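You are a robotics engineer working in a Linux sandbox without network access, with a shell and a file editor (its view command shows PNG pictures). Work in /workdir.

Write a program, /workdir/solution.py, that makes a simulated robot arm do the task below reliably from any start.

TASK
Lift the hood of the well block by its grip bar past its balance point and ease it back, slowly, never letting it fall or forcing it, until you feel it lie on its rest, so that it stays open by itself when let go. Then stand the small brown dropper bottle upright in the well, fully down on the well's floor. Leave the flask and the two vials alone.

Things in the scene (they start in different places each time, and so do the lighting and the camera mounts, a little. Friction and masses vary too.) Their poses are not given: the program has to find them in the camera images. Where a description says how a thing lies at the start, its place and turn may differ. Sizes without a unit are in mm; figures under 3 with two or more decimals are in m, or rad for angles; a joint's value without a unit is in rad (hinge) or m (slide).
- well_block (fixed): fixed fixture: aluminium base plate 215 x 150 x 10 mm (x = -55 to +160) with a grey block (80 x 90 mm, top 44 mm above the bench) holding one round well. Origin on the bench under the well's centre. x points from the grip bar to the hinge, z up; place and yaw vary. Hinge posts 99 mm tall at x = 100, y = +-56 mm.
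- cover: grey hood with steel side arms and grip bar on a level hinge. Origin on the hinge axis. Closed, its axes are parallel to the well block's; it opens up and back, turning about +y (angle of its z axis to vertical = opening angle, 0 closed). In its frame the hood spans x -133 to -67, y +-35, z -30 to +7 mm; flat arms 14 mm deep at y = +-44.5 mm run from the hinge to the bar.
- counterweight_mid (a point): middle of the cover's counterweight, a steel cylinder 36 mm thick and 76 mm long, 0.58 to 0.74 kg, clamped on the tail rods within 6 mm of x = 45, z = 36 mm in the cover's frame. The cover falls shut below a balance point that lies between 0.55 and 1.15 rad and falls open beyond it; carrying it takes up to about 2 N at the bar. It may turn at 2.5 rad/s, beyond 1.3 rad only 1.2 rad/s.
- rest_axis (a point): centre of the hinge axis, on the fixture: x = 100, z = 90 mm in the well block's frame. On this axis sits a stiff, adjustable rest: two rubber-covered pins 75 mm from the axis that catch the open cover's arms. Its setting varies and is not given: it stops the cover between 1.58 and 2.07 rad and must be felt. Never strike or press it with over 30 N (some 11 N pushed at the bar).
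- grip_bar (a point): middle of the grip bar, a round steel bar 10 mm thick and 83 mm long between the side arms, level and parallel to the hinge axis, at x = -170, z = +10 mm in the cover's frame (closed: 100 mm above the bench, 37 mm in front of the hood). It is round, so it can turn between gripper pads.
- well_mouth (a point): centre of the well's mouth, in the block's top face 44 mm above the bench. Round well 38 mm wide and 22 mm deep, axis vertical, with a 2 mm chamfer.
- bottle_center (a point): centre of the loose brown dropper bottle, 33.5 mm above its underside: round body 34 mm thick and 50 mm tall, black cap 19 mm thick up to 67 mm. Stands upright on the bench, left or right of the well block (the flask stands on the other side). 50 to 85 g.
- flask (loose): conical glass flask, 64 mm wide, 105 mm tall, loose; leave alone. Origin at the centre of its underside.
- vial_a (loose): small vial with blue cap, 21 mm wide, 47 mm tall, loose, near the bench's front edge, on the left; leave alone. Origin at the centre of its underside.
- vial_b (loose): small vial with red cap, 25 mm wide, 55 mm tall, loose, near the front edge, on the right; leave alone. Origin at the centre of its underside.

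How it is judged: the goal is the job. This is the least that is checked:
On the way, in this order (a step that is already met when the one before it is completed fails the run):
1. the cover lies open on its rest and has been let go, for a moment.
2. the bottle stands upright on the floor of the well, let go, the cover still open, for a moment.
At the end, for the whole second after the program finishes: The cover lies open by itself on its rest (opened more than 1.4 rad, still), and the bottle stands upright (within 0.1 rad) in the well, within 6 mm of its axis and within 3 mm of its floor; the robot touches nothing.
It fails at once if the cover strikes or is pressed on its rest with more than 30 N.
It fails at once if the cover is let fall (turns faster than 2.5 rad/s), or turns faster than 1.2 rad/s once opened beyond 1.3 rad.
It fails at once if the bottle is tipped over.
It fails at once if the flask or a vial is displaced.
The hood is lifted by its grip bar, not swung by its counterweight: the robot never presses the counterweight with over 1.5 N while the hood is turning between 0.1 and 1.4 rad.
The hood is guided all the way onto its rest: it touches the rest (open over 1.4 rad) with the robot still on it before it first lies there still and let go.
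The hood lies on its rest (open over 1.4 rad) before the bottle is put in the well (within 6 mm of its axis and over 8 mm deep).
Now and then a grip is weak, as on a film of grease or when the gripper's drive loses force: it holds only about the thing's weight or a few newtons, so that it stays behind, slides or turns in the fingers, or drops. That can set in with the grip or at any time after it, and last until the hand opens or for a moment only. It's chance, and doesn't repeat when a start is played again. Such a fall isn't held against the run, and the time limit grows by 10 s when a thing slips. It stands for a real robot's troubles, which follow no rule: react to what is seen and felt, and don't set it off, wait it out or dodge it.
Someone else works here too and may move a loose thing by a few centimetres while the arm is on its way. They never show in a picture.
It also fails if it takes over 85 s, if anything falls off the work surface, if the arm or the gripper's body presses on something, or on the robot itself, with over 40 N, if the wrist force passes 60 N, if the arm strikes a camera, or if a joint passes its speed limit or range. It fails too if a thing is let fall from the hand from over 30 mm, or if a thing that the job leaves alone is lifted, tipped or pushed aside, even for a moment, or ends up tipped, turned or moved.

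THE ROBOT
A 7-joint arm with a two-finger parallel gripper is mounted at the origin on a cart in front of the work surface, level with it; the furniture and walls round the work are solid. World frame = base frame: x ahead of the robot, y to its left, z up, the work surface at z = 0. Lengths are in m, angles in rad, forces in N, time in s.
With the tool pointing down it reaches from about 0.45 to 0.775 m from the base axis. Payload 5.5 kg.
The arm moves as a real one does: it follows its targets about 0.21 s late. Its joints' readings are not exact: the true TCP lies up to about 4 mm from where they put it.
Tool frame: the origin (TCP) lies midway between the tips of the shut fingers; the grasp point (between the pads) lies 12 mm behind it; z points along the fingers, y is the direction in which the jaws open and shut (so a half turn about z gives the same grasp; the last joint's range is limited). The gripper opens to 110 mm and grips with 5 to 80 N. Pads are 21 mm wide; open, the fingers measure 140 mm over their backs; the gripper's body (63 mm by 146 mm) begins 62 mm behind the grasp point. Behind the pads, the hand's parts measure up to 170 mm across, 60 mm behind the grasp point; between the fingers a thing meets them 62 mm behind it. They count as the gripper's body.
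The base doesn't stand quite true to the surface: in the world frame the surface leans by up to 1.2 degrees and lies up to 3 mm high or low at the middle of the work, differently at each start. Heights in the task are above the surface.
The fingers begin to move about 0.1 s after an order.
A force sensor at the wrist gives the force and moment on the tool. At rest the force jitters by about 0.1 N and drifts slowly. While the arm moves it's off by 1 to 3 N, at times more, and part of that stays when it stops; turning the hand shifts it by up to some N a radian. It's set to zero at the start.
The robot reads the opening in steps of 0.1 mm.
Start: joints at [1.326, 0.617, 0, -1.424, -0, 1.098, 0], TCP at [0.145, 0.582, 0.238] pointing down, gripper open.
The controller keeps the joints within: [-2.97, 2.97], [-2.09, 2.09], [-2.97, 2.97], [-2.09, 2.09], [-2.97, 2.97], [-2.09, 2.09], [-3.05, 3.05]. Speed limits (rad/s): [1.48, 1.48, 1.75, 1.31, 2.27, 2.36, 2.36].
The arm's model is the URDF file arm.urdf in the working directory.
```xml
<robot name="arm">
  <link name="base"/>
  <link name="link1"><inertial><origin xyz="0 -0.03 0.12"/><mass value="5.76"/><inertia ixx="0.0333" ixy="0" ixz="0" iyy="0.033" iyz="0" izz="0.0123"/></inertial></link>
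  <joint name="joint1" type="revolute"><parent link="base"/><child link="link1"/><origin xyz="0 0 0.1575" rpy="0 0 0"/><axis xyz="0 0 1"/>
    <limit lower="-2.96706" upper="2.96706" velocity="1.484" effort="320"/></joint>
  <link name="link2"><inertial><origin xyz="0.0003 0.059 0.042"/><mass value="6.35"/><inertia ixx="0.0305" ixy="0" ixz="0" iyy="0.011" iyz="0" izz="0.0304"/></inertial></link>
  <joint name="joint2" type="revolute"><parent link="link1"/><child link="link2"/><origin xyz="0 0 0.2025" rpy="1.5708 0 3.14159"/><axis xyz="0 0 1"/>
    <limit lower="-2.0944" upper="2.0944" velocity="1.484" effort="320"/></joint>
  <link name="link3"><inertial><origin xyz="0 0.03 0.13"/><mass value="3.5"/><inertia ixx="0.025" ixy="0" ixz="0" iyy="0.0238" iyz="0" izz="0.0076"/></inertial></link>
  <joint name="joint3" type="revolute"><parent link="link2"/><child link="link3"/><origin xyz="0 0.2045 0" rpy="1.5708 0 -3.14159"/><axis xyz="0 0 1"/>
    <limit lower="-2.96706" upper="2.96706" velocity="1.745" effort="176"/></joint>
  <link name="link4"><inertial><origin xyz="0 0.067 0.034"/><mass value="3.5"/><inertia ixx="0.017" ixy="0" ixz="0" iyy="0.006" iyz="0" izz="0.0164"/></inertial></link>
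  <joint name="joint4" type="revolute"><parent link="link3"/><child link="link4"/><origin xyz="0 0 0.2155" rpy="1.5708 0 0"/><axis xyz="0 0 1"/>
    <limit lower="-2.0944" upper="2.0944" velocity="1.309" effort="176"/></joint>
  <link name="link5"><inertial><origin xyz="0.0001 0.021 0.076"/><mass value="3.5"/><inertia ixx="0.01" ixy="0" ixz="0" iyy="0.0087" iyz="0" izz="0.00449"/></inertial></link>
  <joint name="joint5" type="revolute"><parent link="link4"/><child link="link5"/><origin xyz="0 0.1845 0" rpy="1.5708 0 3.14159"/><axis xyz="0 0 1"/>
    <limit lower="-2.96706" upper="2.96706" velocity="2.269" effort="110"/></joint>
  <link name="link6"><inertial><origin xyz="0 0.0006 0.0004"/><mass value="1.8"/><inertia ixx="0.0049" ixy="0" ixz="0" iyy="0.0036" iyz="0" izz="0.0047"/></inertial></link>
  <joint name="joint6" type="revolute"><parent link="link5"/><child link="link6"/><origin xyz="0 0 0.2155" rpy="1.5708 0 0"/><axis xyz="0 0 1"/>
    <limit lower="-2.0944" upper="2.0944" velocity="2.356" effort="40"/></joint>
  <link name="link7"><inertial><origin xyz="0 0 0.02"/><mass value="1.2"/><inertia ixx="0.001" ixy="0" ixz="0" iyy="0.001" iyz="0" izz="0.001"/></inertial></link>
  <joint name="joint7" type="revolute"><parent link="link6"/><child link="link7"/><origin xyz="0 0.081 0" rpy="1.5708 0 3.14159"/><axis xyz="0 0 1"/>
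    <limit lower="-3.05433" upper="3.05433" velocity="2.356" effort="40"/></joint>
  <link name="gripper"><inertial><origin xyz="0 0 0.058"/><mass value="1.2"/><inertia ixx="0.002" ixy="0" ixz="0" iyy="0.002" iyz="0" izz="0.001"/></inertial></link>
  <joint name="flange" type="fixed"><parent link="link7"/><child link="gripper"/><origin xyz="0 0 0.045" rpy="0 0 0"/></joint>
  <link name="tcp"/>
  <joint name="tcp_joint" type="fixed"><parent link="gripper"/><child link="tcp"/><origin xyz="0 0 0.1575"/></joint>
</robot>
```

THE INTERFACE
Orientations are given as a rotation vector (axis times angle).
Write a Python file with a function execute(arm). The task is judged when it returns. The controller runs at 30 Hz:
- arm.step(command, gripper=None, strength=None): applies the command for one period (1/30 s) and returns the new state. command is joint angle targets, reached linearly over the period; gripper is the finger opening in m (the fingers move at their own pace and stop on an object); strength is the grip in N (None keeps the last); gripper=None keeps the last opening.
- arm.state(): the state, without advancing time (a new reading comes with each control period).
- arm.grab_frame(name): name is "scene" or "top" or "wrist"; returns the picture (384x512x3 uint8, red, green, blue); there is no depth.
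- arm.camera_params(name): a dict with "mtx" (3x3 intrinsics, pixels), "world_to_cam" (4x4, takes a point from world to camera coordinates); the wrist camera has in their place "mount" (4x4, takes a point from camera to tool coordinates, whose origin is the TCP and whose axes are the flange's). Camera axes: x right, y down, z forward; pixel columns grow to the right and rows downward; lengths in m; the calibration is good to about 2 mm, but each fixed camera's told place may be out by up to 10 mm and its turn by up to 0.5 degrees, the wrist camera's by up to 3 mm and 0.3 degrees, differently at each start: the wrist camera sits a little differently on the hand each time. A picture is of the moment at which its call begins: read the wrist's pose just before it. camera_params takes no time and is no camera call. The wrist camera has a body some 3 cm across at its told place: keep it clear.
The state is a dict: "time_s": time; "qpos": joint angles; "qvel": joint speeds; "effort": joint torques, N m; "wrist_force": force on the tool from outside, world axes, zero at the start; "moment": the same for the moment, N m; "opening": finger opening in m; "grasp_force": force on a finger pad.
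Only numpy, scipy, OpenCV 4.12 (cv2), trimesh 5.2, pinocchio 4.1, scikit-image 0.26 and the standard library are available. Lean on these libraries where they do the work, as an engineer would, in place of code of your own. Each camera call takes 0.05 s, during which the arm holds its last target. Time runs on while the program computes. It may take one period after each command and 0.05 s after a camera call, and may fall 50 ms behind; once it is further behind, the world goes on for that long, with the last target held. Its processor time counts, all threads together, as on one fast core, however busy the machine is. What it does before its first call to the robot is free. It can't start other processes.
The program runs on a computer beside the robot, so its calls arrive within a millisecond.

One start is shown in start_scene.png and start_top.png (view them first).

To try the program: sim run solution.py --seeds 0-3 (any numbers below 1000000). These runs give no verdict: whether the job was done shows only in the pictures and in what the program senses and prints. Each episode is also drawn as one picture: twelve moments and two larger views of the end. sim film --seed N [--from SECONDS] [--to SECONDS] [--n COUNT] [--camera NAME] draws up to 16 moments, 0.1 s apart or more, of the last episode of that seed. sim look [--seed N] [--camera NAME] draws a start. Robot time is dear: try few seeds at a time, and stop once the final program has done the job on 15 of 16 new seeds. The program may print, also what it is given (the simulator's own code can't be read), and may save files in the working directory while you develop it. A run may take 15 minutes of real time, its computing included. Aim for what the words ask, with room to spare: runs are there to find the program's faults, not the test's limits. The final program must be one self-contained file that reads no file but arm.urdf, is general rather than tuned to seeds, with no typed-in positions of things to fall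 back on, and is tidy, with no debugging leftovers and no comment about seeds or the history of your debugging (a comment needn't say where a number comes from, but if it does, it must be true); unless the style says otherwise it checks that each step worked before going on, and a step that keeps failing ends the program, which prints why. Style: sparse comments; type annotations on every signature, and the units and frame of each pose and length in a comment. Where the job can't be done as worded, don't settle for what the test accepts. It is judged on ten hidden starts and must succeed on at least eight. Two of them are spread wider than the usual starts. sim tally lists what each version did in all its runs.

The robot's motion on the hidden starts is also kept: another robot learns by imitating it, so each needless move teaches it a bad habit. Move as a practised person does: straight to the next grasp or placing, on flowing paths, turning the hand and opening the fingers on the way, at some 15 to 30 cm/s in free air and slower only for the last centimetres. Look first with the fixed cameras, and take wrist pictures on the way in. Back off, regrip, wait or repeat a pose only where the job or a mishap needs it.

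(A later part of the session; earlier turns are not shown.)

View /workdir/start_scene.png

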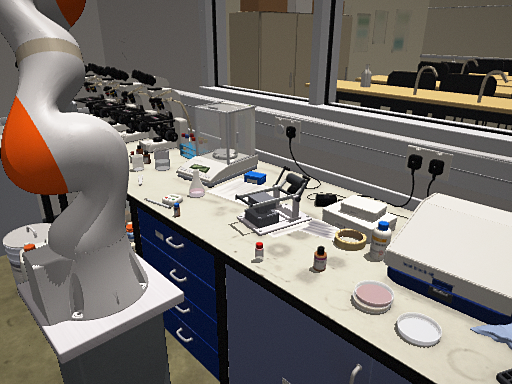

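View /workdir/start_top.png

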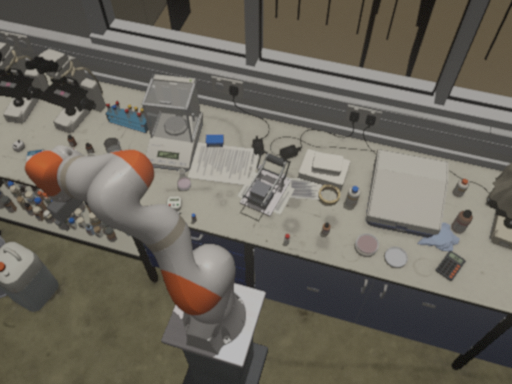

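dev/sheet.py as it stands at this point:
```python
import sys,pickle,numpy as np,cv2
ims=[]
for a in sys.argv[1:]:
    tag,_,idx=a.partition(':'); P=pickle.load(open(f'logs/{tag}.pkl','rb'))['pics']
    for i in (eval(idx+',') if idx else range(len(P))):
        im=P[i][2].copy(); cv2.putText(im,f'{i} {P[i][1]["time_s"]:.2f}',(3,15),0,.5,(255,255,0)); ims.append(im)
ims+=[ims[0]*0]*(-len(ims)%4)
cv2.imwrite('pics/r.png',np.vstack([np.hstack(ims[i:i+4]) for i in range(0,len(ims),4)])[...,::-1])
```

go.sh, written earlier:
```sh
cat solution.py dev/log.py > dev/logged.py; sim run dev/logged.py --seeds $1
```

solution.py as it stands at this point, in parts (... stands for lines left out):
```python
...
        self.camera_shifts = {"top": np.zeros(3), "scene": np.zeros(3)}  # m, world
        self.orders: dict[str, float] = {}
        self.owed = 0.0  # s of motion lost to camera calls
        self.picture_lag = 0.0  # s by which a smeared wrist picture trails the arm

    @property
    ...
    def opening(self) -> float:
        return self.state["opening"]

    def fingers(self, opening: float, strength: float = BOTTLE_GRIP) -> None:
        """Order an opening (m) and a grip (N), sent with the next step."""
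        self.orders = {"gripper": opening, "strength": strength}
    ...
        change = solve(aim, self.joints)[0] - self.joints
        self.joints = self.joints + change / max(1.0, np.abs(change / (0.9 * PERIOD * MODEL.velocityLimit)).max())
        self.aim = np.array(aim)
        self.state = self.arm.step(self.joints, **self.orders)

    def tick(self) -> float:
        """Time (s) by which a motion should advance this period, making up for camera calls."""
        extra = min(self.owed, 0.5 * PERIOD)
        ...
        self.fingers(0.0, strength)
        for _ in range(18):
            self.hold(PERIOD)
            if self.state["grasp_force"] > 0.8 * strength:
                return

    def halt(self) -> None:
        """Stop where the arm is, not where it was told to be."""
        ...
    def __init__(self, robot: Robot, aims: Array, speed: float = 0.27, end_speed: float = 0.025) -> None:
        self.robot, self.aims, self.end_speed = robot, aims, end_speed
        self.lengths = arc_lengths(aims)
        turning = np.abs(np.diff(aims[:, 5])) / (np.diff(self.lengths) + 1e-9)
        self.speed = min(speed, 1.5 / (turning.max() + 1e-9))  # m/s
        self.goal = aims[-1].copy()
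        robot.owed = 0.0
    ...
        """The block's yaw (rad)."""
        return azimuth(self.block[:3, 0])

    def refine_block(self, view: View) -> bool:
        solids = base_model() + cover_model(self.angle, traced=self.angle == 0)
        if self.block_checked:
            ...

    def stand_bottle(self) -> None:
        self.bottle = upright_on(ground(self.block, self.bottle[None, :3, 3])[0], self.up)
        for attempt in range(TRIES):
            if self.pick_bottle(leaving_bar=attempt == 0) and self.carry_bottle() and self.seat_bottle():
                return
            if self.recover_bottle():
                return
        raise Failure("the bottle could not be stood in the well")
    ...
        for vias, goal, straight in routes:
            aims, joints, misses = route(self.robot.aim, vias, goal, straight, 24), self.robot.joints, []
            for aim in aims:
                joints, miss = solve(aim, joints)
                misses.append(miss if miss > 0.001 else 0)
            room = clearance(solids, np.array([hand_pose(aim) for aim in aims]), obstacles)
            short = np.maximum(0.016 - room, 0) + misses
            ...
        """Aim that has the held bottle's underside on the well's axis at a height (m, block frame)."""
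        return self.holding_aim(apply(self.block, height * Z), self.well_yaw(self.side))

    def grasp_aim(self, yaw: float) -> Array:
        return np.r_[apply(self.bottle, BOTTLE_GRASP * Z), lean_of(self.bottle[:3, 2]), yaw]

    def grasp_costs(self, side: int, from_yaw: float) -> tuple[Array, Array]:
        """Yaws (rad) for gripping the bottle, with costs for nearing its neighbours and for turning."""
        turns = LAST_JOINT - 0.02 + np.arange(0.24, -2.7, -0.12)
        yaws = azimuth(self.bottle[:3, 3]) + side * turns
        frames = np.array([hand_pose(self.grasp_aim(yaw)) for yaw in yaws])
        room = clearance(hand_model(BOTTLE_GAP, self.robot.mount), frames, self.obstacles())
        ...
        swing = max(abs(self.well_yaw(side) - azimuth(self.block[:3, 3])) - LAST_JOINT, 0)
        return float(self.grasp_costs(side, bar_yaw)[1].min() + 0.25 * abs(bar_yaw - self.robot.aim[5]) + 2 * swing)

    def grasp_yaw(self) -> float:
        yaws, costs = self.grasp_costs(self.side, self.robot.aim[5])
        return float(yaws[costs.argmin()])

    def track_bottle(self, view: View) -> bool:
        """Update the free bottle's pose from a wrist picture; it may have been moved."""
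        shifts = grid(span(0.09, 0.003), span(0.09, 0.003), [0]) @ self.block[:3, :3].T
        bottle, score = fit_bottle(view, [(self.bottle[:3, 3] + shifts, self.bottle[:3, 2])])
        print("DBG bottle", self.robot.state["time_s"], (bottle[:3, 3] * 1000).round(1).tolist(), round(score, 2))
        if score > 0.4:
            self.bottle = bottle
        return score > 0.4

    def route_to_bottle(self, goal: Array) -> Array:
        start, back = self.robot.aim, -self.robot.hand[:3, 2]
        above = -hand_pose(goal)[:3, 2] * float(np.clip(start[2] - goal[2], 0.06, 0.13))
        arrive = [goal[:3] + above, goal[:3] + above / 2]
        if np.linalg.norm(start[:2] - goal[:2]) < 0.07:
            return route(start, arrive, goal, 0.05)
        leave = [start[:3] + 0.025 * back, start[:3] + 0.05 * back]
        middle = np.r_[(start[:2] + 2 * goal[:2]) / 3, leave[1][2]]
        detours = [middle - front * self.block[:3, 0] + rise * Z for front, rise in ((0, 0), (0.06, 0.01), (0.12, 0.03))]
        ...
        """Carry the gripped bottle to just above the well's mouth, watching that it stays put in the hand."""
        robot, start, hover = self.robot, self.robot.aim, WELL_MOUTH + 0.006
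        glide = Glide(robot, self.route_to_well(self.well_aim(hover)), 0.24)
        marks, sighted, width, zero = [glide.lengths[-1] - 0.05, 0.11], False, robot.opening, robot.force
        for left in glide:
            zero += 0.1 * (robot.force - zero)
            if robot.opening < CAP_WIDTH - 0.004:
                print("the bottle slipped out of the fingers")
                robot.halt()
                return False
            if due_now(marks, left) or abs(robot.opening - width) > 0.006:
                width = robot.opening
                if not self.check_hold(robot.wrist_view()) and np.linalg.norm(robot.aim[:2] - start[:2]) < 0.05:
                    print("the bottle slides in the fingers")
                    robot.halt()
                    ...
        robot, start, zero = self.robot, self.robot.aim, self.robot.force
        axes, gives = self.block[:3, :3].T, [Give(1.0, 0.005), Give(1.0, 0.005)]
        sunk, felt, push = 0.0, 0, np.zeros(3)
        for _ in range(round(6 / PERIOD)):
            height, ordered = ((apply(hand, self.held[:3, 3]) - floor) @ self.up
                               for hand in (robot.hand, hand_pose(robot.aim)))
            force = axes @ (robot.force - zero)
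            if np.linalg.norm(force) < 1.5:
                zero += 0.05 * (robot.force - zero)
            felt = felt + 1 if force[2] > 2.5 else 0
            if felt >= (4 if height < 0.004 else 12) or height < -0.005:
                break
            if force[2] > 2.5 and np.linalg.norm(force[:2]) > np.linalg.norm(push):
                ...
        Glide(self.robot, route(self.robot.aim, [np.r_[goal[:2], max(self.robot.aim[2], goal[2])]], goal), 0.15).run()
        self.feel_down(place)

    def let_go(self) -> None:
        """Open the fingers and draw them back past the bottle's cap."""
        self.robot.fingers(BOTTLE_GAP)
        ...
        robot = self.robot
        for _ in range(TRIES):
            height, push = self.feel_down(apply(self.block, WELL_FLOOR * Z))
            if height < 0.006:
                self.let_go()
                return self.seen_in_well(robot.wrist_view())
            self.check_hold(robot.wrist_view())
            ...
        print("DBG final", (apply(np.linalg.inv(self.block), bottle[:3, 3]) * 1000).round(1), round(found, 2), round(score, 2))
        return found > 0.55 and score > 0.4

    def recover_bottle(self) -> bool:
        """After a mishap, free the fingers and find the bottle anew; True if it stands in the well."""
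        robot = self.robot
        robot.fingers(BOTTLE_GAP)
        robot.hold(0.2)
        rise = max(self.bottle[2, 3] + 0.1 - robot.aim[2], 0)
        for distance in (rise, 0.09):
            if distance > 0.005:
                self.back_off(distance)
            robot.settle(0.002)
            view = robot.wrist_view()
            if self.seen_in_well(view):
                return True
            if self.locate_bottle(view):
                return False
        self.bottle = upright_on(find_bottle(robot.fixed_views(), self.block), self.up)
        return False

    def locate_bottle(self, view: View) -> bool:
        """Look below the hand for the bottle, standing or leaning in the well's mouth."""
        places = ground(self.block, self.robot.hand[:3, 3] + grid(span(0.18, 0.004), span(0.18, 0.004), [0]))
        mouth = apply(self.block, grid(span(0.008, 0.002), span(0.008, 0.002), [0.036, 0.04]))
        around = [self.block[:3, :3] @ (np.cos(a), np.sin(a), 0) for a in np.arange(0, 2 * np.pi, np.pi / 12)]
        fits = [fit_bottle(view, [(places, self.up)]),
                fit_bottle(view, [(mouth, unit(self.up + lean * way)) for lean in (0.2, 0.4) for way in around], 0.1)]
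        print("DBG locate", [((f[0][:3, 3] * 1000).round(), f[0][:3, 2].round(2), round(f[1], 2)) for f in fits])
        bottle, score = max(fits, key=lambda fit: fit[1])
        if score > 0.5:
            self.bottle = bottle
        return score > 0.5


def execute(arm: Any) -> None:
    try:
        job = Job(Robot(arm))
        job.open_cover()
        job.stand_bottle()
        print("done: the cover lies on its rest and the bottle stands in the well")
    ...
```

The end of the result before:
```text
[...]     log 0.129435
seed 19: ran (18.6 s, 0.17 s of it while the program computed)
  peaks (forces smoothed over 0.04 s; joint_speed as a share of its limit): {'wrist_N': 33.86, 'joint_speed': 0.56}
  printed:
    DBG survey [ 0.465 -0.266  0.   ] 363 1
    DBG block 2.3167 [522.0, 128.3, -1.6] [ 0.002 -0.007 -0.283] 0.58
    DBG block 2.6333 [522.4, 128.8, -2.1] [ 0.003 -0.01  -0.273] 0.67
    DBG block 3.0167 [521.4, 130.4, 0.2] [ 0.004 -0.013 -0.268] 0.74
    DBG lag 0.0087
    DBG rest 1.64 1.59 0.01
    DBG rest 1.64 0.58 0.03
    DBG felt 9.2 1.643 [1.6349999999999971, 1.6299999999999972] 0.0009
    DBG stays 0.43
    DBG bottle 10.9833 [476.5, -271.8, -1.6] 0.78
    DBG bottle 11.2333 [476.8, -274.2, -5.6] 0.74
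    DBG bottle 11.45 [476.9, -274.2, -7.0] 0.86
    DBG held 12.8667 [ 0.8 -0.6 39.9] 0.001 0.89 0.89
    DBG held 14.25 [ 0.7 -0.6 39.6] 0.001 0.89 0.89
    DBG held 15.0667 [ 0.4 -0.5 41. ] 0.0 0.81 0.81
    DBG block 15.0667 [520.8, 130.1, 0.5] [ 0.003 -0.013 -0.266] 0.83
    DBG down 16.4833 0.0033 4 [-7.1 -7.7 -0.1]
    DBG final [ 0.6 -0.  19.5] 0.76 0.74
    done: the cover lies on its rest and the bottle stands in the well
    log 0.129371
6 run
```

```bash
cd /workdir; python dev/plot.py 0.129371 11 19; python dev/sheet.py 0.129371:12,13,14,15
```

View /workdir/pics/p.png

View /workdir/pics/r.png

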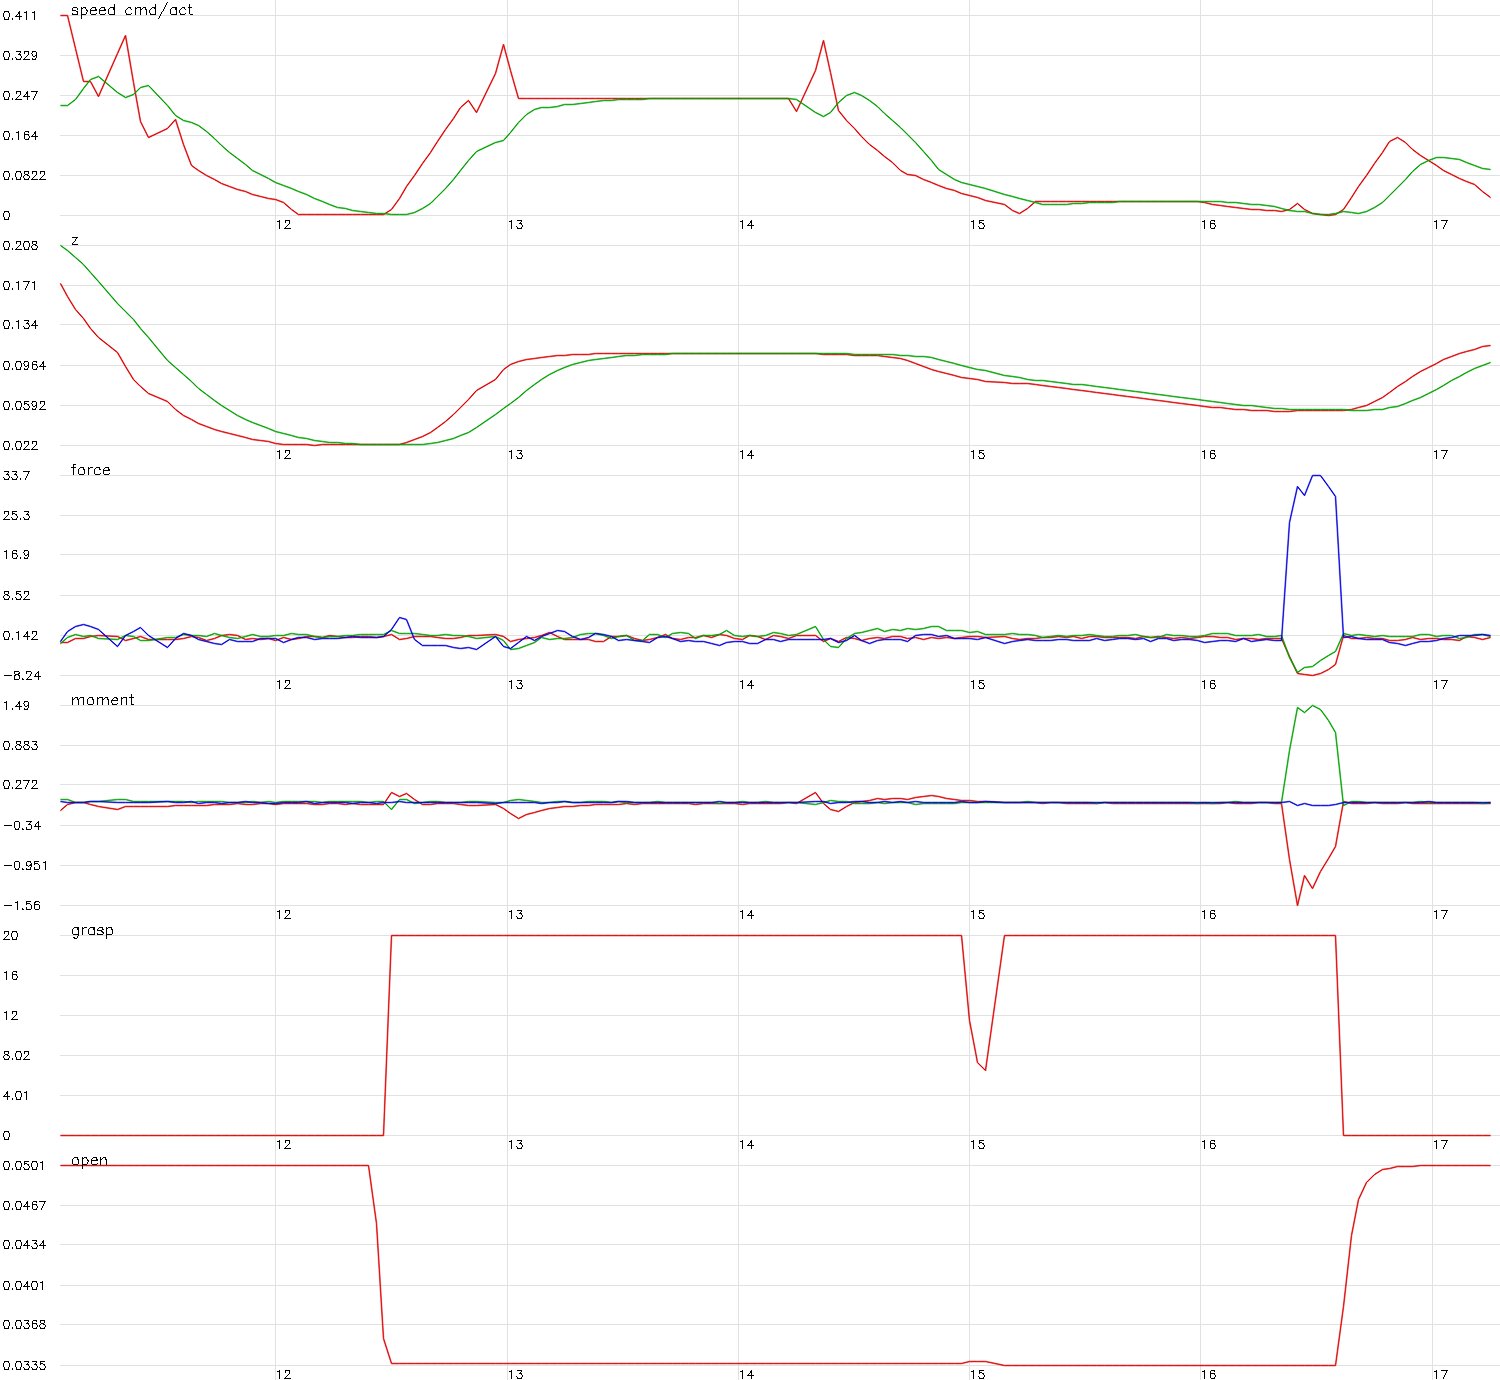

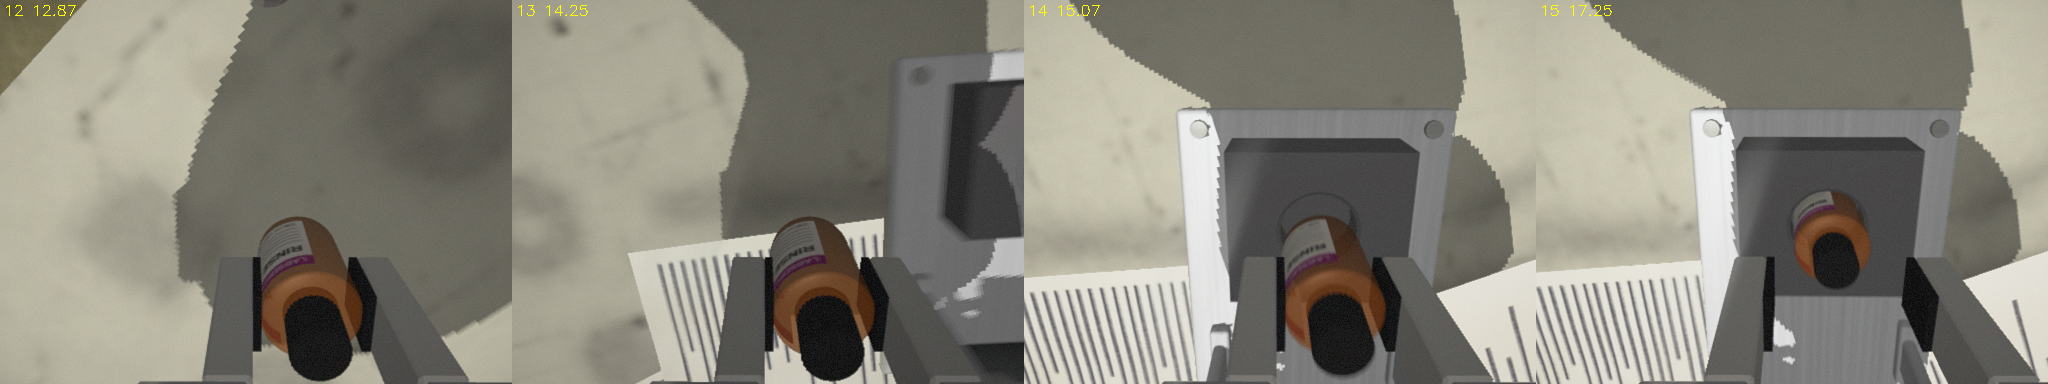

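```bash
cd /workdir; python - <<'E'
s=open('solution.py').read()
def R(a,b):
    global s
    assert s.count(a)==1,a; s=s.replace(a,b)
def B(a,b,new):
    global s
    i=s.index(a); j=s.index(b,i); s=s[:i]+new+s[j:]
R('''        self.picture_lag = 0.0''','''        self.faltered = False
        self.picture_lag = 0.0''')
R('''        self.state = self.arm.step(self.joints, **self.orders)
''','''        self.state = self.arm.step(self.joints, **self.orders)
        self.faltered |= not self.firm
''')
R('''    def fingers(self''','''    @property
    def firm(self) -> bool:
        return self.state["grasp_force"] > 0.8 * self.orders.get("strength", 0)

    def grip_came_back(self) -> bool:
        """True once each time the grip is firm again after giving way."""
        came_back = self.faltered and self.firm
        self.faltered &= not came_back
        return came_back

    def fingers(self''')
R('''            if self.state["grasp_force"] > 0.8 * strength:
                return
''','''            if self.grip_came_back():
                return
''')
R("turning = np.abs(np.diff(aims[:, 5])) /","turning = np.linalg.norm(np.diff(aims[:, 3:], axis=0), axis=1) /")
R("min(speed, 1.5 / (turning","min(speed, 1.4 / (turning")
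R('''        marks, sighted, width, zero = [glide.lengths[-1] - 0.05, 0.11], False, robot.opening, robot.force''','''        marks, sighted, zero = [glide.lengths[-1] - 0.05, 0.11], False, robot.force''')
R('''            if due_now(marks, left) or abs(robot.opening - width) > 0.006:
                width = robot.opening
''','''            if due_now(marks, left) | robot.grip_came_back():
''')
R('''        for _ in range(round(6 / PERIOD)):
''','''        robot.fingers(0.0, BOTTLE_GRIP / 2)
        for _ in range(round(6 / PERIOD)):
            if robot.grip_came_back():
                self.check_hold(robot.wrist_view())
''')
R('''            if felt >= (4 if height < 0.004 else 12) or height < -0.005:''','''            if felt >= (4 if height < 0.004 else 12) or height < -0.005 or robot.opening < CAP_WIDTH - 0.004:''')
R('''            if height < 0.006:
                self.let_go()''','''            if robot.opening < CAP_WIDTH - 0.004:
                print("the bottle slipped out of the fingers")
                return False
            if height < 0.006:
                self.let_go()''')
# lying bottle
R('''            if self.pick_bottle(leaving_bar=attempt == 0) and self.carry_bottle() and self.seat_bottle():
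                return
''','''            if self.pick_bottle(leaving_bar=attempt == 0):
                if self.lying:
                    self.right_bottle()
                elif self.carry_bottle() and self.seat_bottle():
                    return
''')
R('''        for attempt in range(TRIES):''','''        for attempt in range(2 * TRIES):''')
R('''    def refine_block''','''    @property
    def lying(self) -> bool:
        return bool(self.bottle[:3, 2] @ self.up < 0.6)

    def refine_block''')
R('''    def grasp_aim(self, yaw: float) -> Array:
''','''    def grasp_aim(self, yaw: float) -> Array:
        """Aim at a yaw (rad) that has the pads on the bottle's body, slanting in over the cap if it lies."""
        if self.lying:
            place = apply(self.bottle, 0.032 * Z) + 0.004 * self.up
            slants = [np.r_[place, lean_of(self.up + slope * self.bottle[:3, 2]), yaw] for slope in (0.7, 0.55, 0.4)]
            return next(filter(within_reach, slants), slants[-1])
''')
R('''    def grasp_yaw(self) -> float:
''','''    def grasp_yaw(self) -> float:
        if self.lying:
            outward = azimuth(self.bottle[:3, 3])
            return outward + (azimuth(self.bottle[:3, 2]) - outward + np.pi) % (2 * np.pi) - np.pi
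''')
B("    def route_to_bottle","        leave = [start[:3] + 0.025",'''    def route_to_bottle(self, goal: Array) -> Array:
        start, back = self.robot.aim, -self.robot.hand[:3, 2]
        above = -hand_pose(goal)[:3, 2] * float(np.clip(start[2] - goal[2], 0.06, 0.13))
        arrive = [goal[:3] + above, goal[:3] + above / 2]
        if np.linalg.norm(start[:2] - goal[:2]) < 0.07 and not self.lying:
            return route(start, arrive, goal, 0.05)
''')
R('''    def let_go(self)''','''    def right_bottle(self) -> None:
        """Turn the lying bottle, now gripped, upright and stand it where it lay."""
        robot, start = self.robot, self.robot.aim
        place = ground(self.block, start[None, :3])[0]
        goals = [self.holding_aim(place + 0.008 * self.up, start[5] + turn) for turn in sorted(span(3, 0.3), key=abs)]
        routes = [([start[:3] + 0.13 * Z, goal[:3] + 0.12 * Z], goal, 0.04) for goal in goals]
        Glide(robot, self.best_route(routes, hand_model(BOTTLE_WIDTH, robot.mount)), 0.15).run()
        self.feel_down(place)
        self.bottle = upright_on(apply(robot.hand, self.held[:3, 3]), self.up)
        self.let_go()
        goal = self.grasp_aim(self.grasp_yaw()) + np.r_[0.08 * Z, 0, 0, 0]
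        Glide(robot, route(robot.aim, [np.r_[robot.aim[:2], goal[2] + 0.02]], goal), 0.15).run()

    def let_go(self)''')
R('''                joints, miss = solve(aim, joints)
                misses.append(miss if miss > 0.001 else 0)''','''                before, (joints, miss) = joints, solve(aim, joints)
                misses.append(miss * (miss > 0.001) + 0.1 * max(np.abs(joints - before).max() - 0.5, 0))''')
B("    def recover_bottle","def execute",'''    def recover_bottle(self) -> bool:
        """After a mishap, free the fingers and find the bottle anew; True if it stands in the well."""
        robot = self.robot
        robot.fingers(BOTTLE_GAP)
        robot.hold(0.3)
        rise = max(self.bottle[2, 3] + 0.1 - robot.aim[2], 0)
        for distance in (rise, 0.13):
            if distance > 0.005:
                self.back_off(distance)
            robot.settle(0.002)
            view = robot.wrist_view()
            if self.seen_in_well(view):
                return True
            if self.locate_bottle(view):
                return False
        self.bottle = upright_on(find_bottle(robot.fixed_views(), self.block), self.up)
        return False

    def locate_bottle(self, view: View) -> bool:
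        """Look below the hand for the bottle: standing, leaning in the well's mouth, or lying."""
        places = ground(self.block, self.robot.hand[:3, 3] + grid(span(0.2, 0.005), span(0.2, 0.005), [0]))
        places = places[view.shows(view.project(places))]
        mouth = apply(self.block, grid(span(0.008, 0.002), span(0.008, 0.002), [0.036, 0.04]))
        ways = [self.block[:3, :3] @ (np.cos(a), np.sin(a), 0) for a in np.arange(0, 2 * np.pi, np.pi / 12)]
        fits = [fit_bottle(view, [(places, self.up)])]
        if fits[0][1] < 0.75:
            fits += [fit_bottle(view, [(mouth, unit(self.up + lean * way)) for lean in (0.2, 0.4) for way in ways], 0.1),
                     fit_bottle(view, [(places + BOTTLE_WIDTH / 2 * self.up, way) for way in ways], 0.1)]
        print("DBG locate", [((f[0][:3, 3] * 1000).round(), f[0][:3, 2].round(2), round(f[1], 2)) for f in fits])
        bottle, score = max(fits, key=lambda fit: fit[1])
        if score > 0.5:
            self.bottle = bottle
        return score > 0.5


''')
R("[(self.bottle[:3, 3] + shifts, self.bottle[:3, 2])])","[(self.bottle[:3, 3] + shifts, self.bottle[:3, 2])], 0.05 if self.lying else 0.002)")
open('solution.py','w').write(s)
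E
cat > dev/fault.py <<'E'

_step=_Log.step
_F=dict(n=0,t0=None,prev=0,done=False)
def _fstep(s,c,gripper=None,strength=None):
    st=s.last
    if gripper==0 and st['grasp_force']>5 and _F['t0'] is None and not _F['done'] and (st['opening']>.02)==(WHAT=='bottle'): _F['t0']=st['time_s']
    if _F['t0'] is not None:
        dt=st['time_s']-_F['t0']
        if AT<=dt<AT+LONG and gripper==0: gripper=.036 if WHAT=='bottle' else .013
        if dt>AT+LONG: _F['t0']=None; _F['done']=True
    return _step(s,c,gripper,strength)
_Log.step=_fstep
E
cat > dev/fgo.sh <<'E'
f=dev/f_$1.py; cat solution.py dev/log.py dev/fault.py > $f; echo "WHAT,AT,LONG='$2',$3,$4" >> $f; echo "$5" >> $f; sim run $f --seeds $1 | grep -v -e "DBG yaw" -e "DBG route" -e "DBG rest" -e "DBG block"
E
sh dev/fgo.sh 20 bar 0.7 0.4; sh dev/fgo.sh 21 bottle 0 0.6;  sh dev/fgo.sh 6 bottle 0.9 0.3; sh dev/fgo.sh 5 bar 99 0 "Job.side_cost=lambda s,side:side"
```

```text
seed 20: ran (21.27 s, 0.21 s of it while the program computed)
  peaks (forces smoothed over 0.04 s; joint_speed as a share of its limit): {'wrist_N': 22.97, 'joint_speed': 0.42}; upsets: ['bottle was moved 26 mm at 12.5 s']
  printed:
    DBG survey [ 0.486 -0.406  0.   ] 457 1
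    DBG lag 0.0
    DBG felt 10.5417 1.867 [1.8599999999999923, 1.8599999999999923] 0.0038
    DBG stays 0.51
    DBG bottle 12.6583 [465.7, -391.5, 2.6] 0.89
    DBG bottle 12.9083 [465.4, -391.0, 2.8] 0.9
    DBG bottle 13.1583 [465.1, -390.7, 3.2] 0.85
    DBG held 14.6083 [ 0.8 -0.5 41.1] -0.001 0.75 0.75
    DBG held 16.1583 [ 1.1 -0.8 41.5] -0.002 0.8 0.8
    DBG held 16.9417 [ 1.2 -0.9 41.6] -0.003 0.74 0.74
    DBG down 19.1583 -0.0006 4 [-0.9 -2.1  0. ]
    DBG final [-0.  -0.2 21.7] 0.8 0.79
    done: the cover lies on its rest and the bottle stands in the well
    log 0.149918
seed 20 drawn, picture: /workdir/pics/film_48_20.png
1 run
seed 21: ran (24.11 s, 0.19 s of it while the program computed)
  peaks (forces smoothed over 0.04 s; joint_speed as a share of its limit): {'wrist_N': 12.35, 'joint_speed': 0.51}
  printed:
    DBG survey [ 0.542 -0.35   0.   ] 336 1
    DBG lag 0.0
    DBG felt 11.075 1.894 [1.874999999999992, 1.879999999999992] 0.0
    DBG stays 0.55
    DBG bottle 12.725 [518.2, -367.2, 4.6] 0.98
    DBG bottle 12.975 [517.5, -367.2, 5.1] 0.98
    DBG bottle 13.1917 [517.0, -367.2, 5.3] 0.94
    DBG held 14.6417 [-1.8  0.6 41.1] -0.0 0.43 0.43
    the bottle slipped out of the fingers
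    DBG final [ 0.  0. 22.] 0.0 0.0
    DBG locate [(array([ 518., -368.,    4.]), array([0.01, 0.01, 1.  ]), 0.71), (array([534.,  -4.,  38.]), array([ 0.2 , -0.04,  0.98]), 0.0), (array([ 472., -403.,   24.]), array([ 0.97,  0.26, -0.  ]), 0.14)]
    DBG bottle 15.725 [518.0, -367.8, 3.9] 0.69
    DBG bottle 15.875 [518.0, -367.9, 3.9] 0.7
    DBG bottle 16.125 [517.3, -367.2, 5.2] 0.8
    DBG held 17.5417 [ 0.5 -0.3 41.9] -0.0 0.74 0.74
    DBG held 18.7583 [ 0.8 -0.5 42.3] -0.001 0.75 0.75
    DBG held 19.5417 [ 1.1 -0.7 42.6] 0.0 0.8 0.8
    DBG down 21.9917 -0.0018 4 [-2.  -2.2  0. ]
    DBG final [-0.2  0.3 20.7] 0.79 0.74
    done: the cover lies on its rest and the bottle stands in the well
    log 0.165653
seed 21 drawn, picture: /workdir/pics/film_49_21.png
1 run
seed 6: ran (42.42 s, 0.33 s of it while the program computed)
  peaks (forces smoothed over 0.04 s; joint_speed as a share of its limit): {'wrist_N': 12.72, 'joint_speed': 0.89}
  printed:
    DBG survey [ 0.486 -0.322  0.   ] 308 1
    DBG lag 0.0
    DBG felt 10.25 1.659 [1.644999999999997, 1.6299999999999972] 0.0011
    DBG stays 0.55
    DBG bottle 11.8333 [476.7, -329.1, 2.2] 0.98
    DBG bottle 12.0833 [476.3, -329.4, 1.7] 0.98
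    DBG bottle 12.3 [475.9, -329.3, 1.6] 0.92
    DBG held 13.75 [ 0.4 -0.4 41.7] -0.0 0.72 0.72
    DBG held 14.7667 [ 0.6  1.1 42. ] -0.0 0.18 0.18
    the bottle slipped out of the fingers
    DBG final [ 0.9 -0.8 22. ] 0.46 0.0
    DBG locate [(array([ 553., -180.,    3.]), array([0.01, 0.  , 1.  ]), 0.0), (array([502., -16.,  38.]), array([ 0.2 , -0.01,  0.98]), 0.0), (array([ 478., -215.,   18.]), array([-0.72, -0.7 ,  0.05]), 0.68)]
    DBG bottle 18.9167 [477.0, -215.7, 18.0] 0.77
    DBG bottle 20.7 [478.0, -214.5, 16.1] 0.82
    DBG bottle 21.9833 [476.7, -215.7, 17.7] 0.82
    DBG down 27.8 -0.0025 4 [ 2.5  0.6 -0. ]
    DBG final [-0.  0. 22.] 0.0 0.0
    DBG locate [(array([ 457., -240.,    2.]), array([0.01, 0.  , 1.  ]), 0.88)]
    DBG bottle 34.85 [457.3, -240.0, 1.8] 0.88
    DBG bottle 35.1 [457.3, -239.9, 1.7] 0.87
    DBG held 36.55 [ 0.1 -0.4 41.4] -0.0 0.7 0.7
    DBG held 37.2333 [ 0.3 -0.5 41.6] -0.0 0.8 0.8
    DBG held 38.0167 [ 0.4 -0.6 41.7] -0.0 0.73 0.73
    DBG down 40.3 -0.0016 4 [-1.6 -1.9  0. ]
    DBG final [-0.5 -0.2 21. ] 0.85 0.79
    done: the cover lies on its rest and the bottle stands in the well
    log 0.167578
seed 6 drawn, picture: /workdir/pics/film_50_6.png
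1 run
seed 5: ran (20.87 s, 0.17 s of it while the program computed)
  peaks (forces smoothed over 0.04 s; joint_speed as a share of its limit): {'wrist_N': 13.37, 'joint_speed': 0.42}
  printed:
    DBG survey [0.598 0.273 0.   ] 370 -1
    DBG lag 0.0015
    DBG felt 11.2333 1.827 [1.8199999999999932, 1.824999999999993] 0.001
    DBG stays 0.5
    DBG bottle 12.6833 [608.9, 284.6, 3.0] 0.91
    DBG bottle 12.9333 [608.7, 284.9, 1.8] 0.94
    DBG bottle 13.15 [608.5, 284.7, 1.9] 0.93
    DBG held 14.6 [-0.1 -0.6 41. ] -0.0 0.93 0.93
    DBG held 15.45 [-0.  -0.8 41.2] 0.001 0.85 0.85
    DBG held 16.2333 [-0.  -0.9 41.1] 0.002 0.87 0.87
    DBG down 18.75 -0.0025 4 [-2.1  2.1  0. ]
    DBG final [-1.2  1.3 20.3] 0.76 0.71
    done: the cover lies on its rest and the bottle stands in the well
    log 0.138747
seed 5 drawn, picture: /workdir/pics/film_51_5.png
1 run
```

View /workdir/pics/film_50_6.png

```bash
cd /workdir; python dev/plot.py 0.149918 2 12; cp pics/p.png pics/p1.png; python dev/plot.py 0.167578 13 42
```

View /workdir/pics/p1.png

View /workdir/pics/p.png

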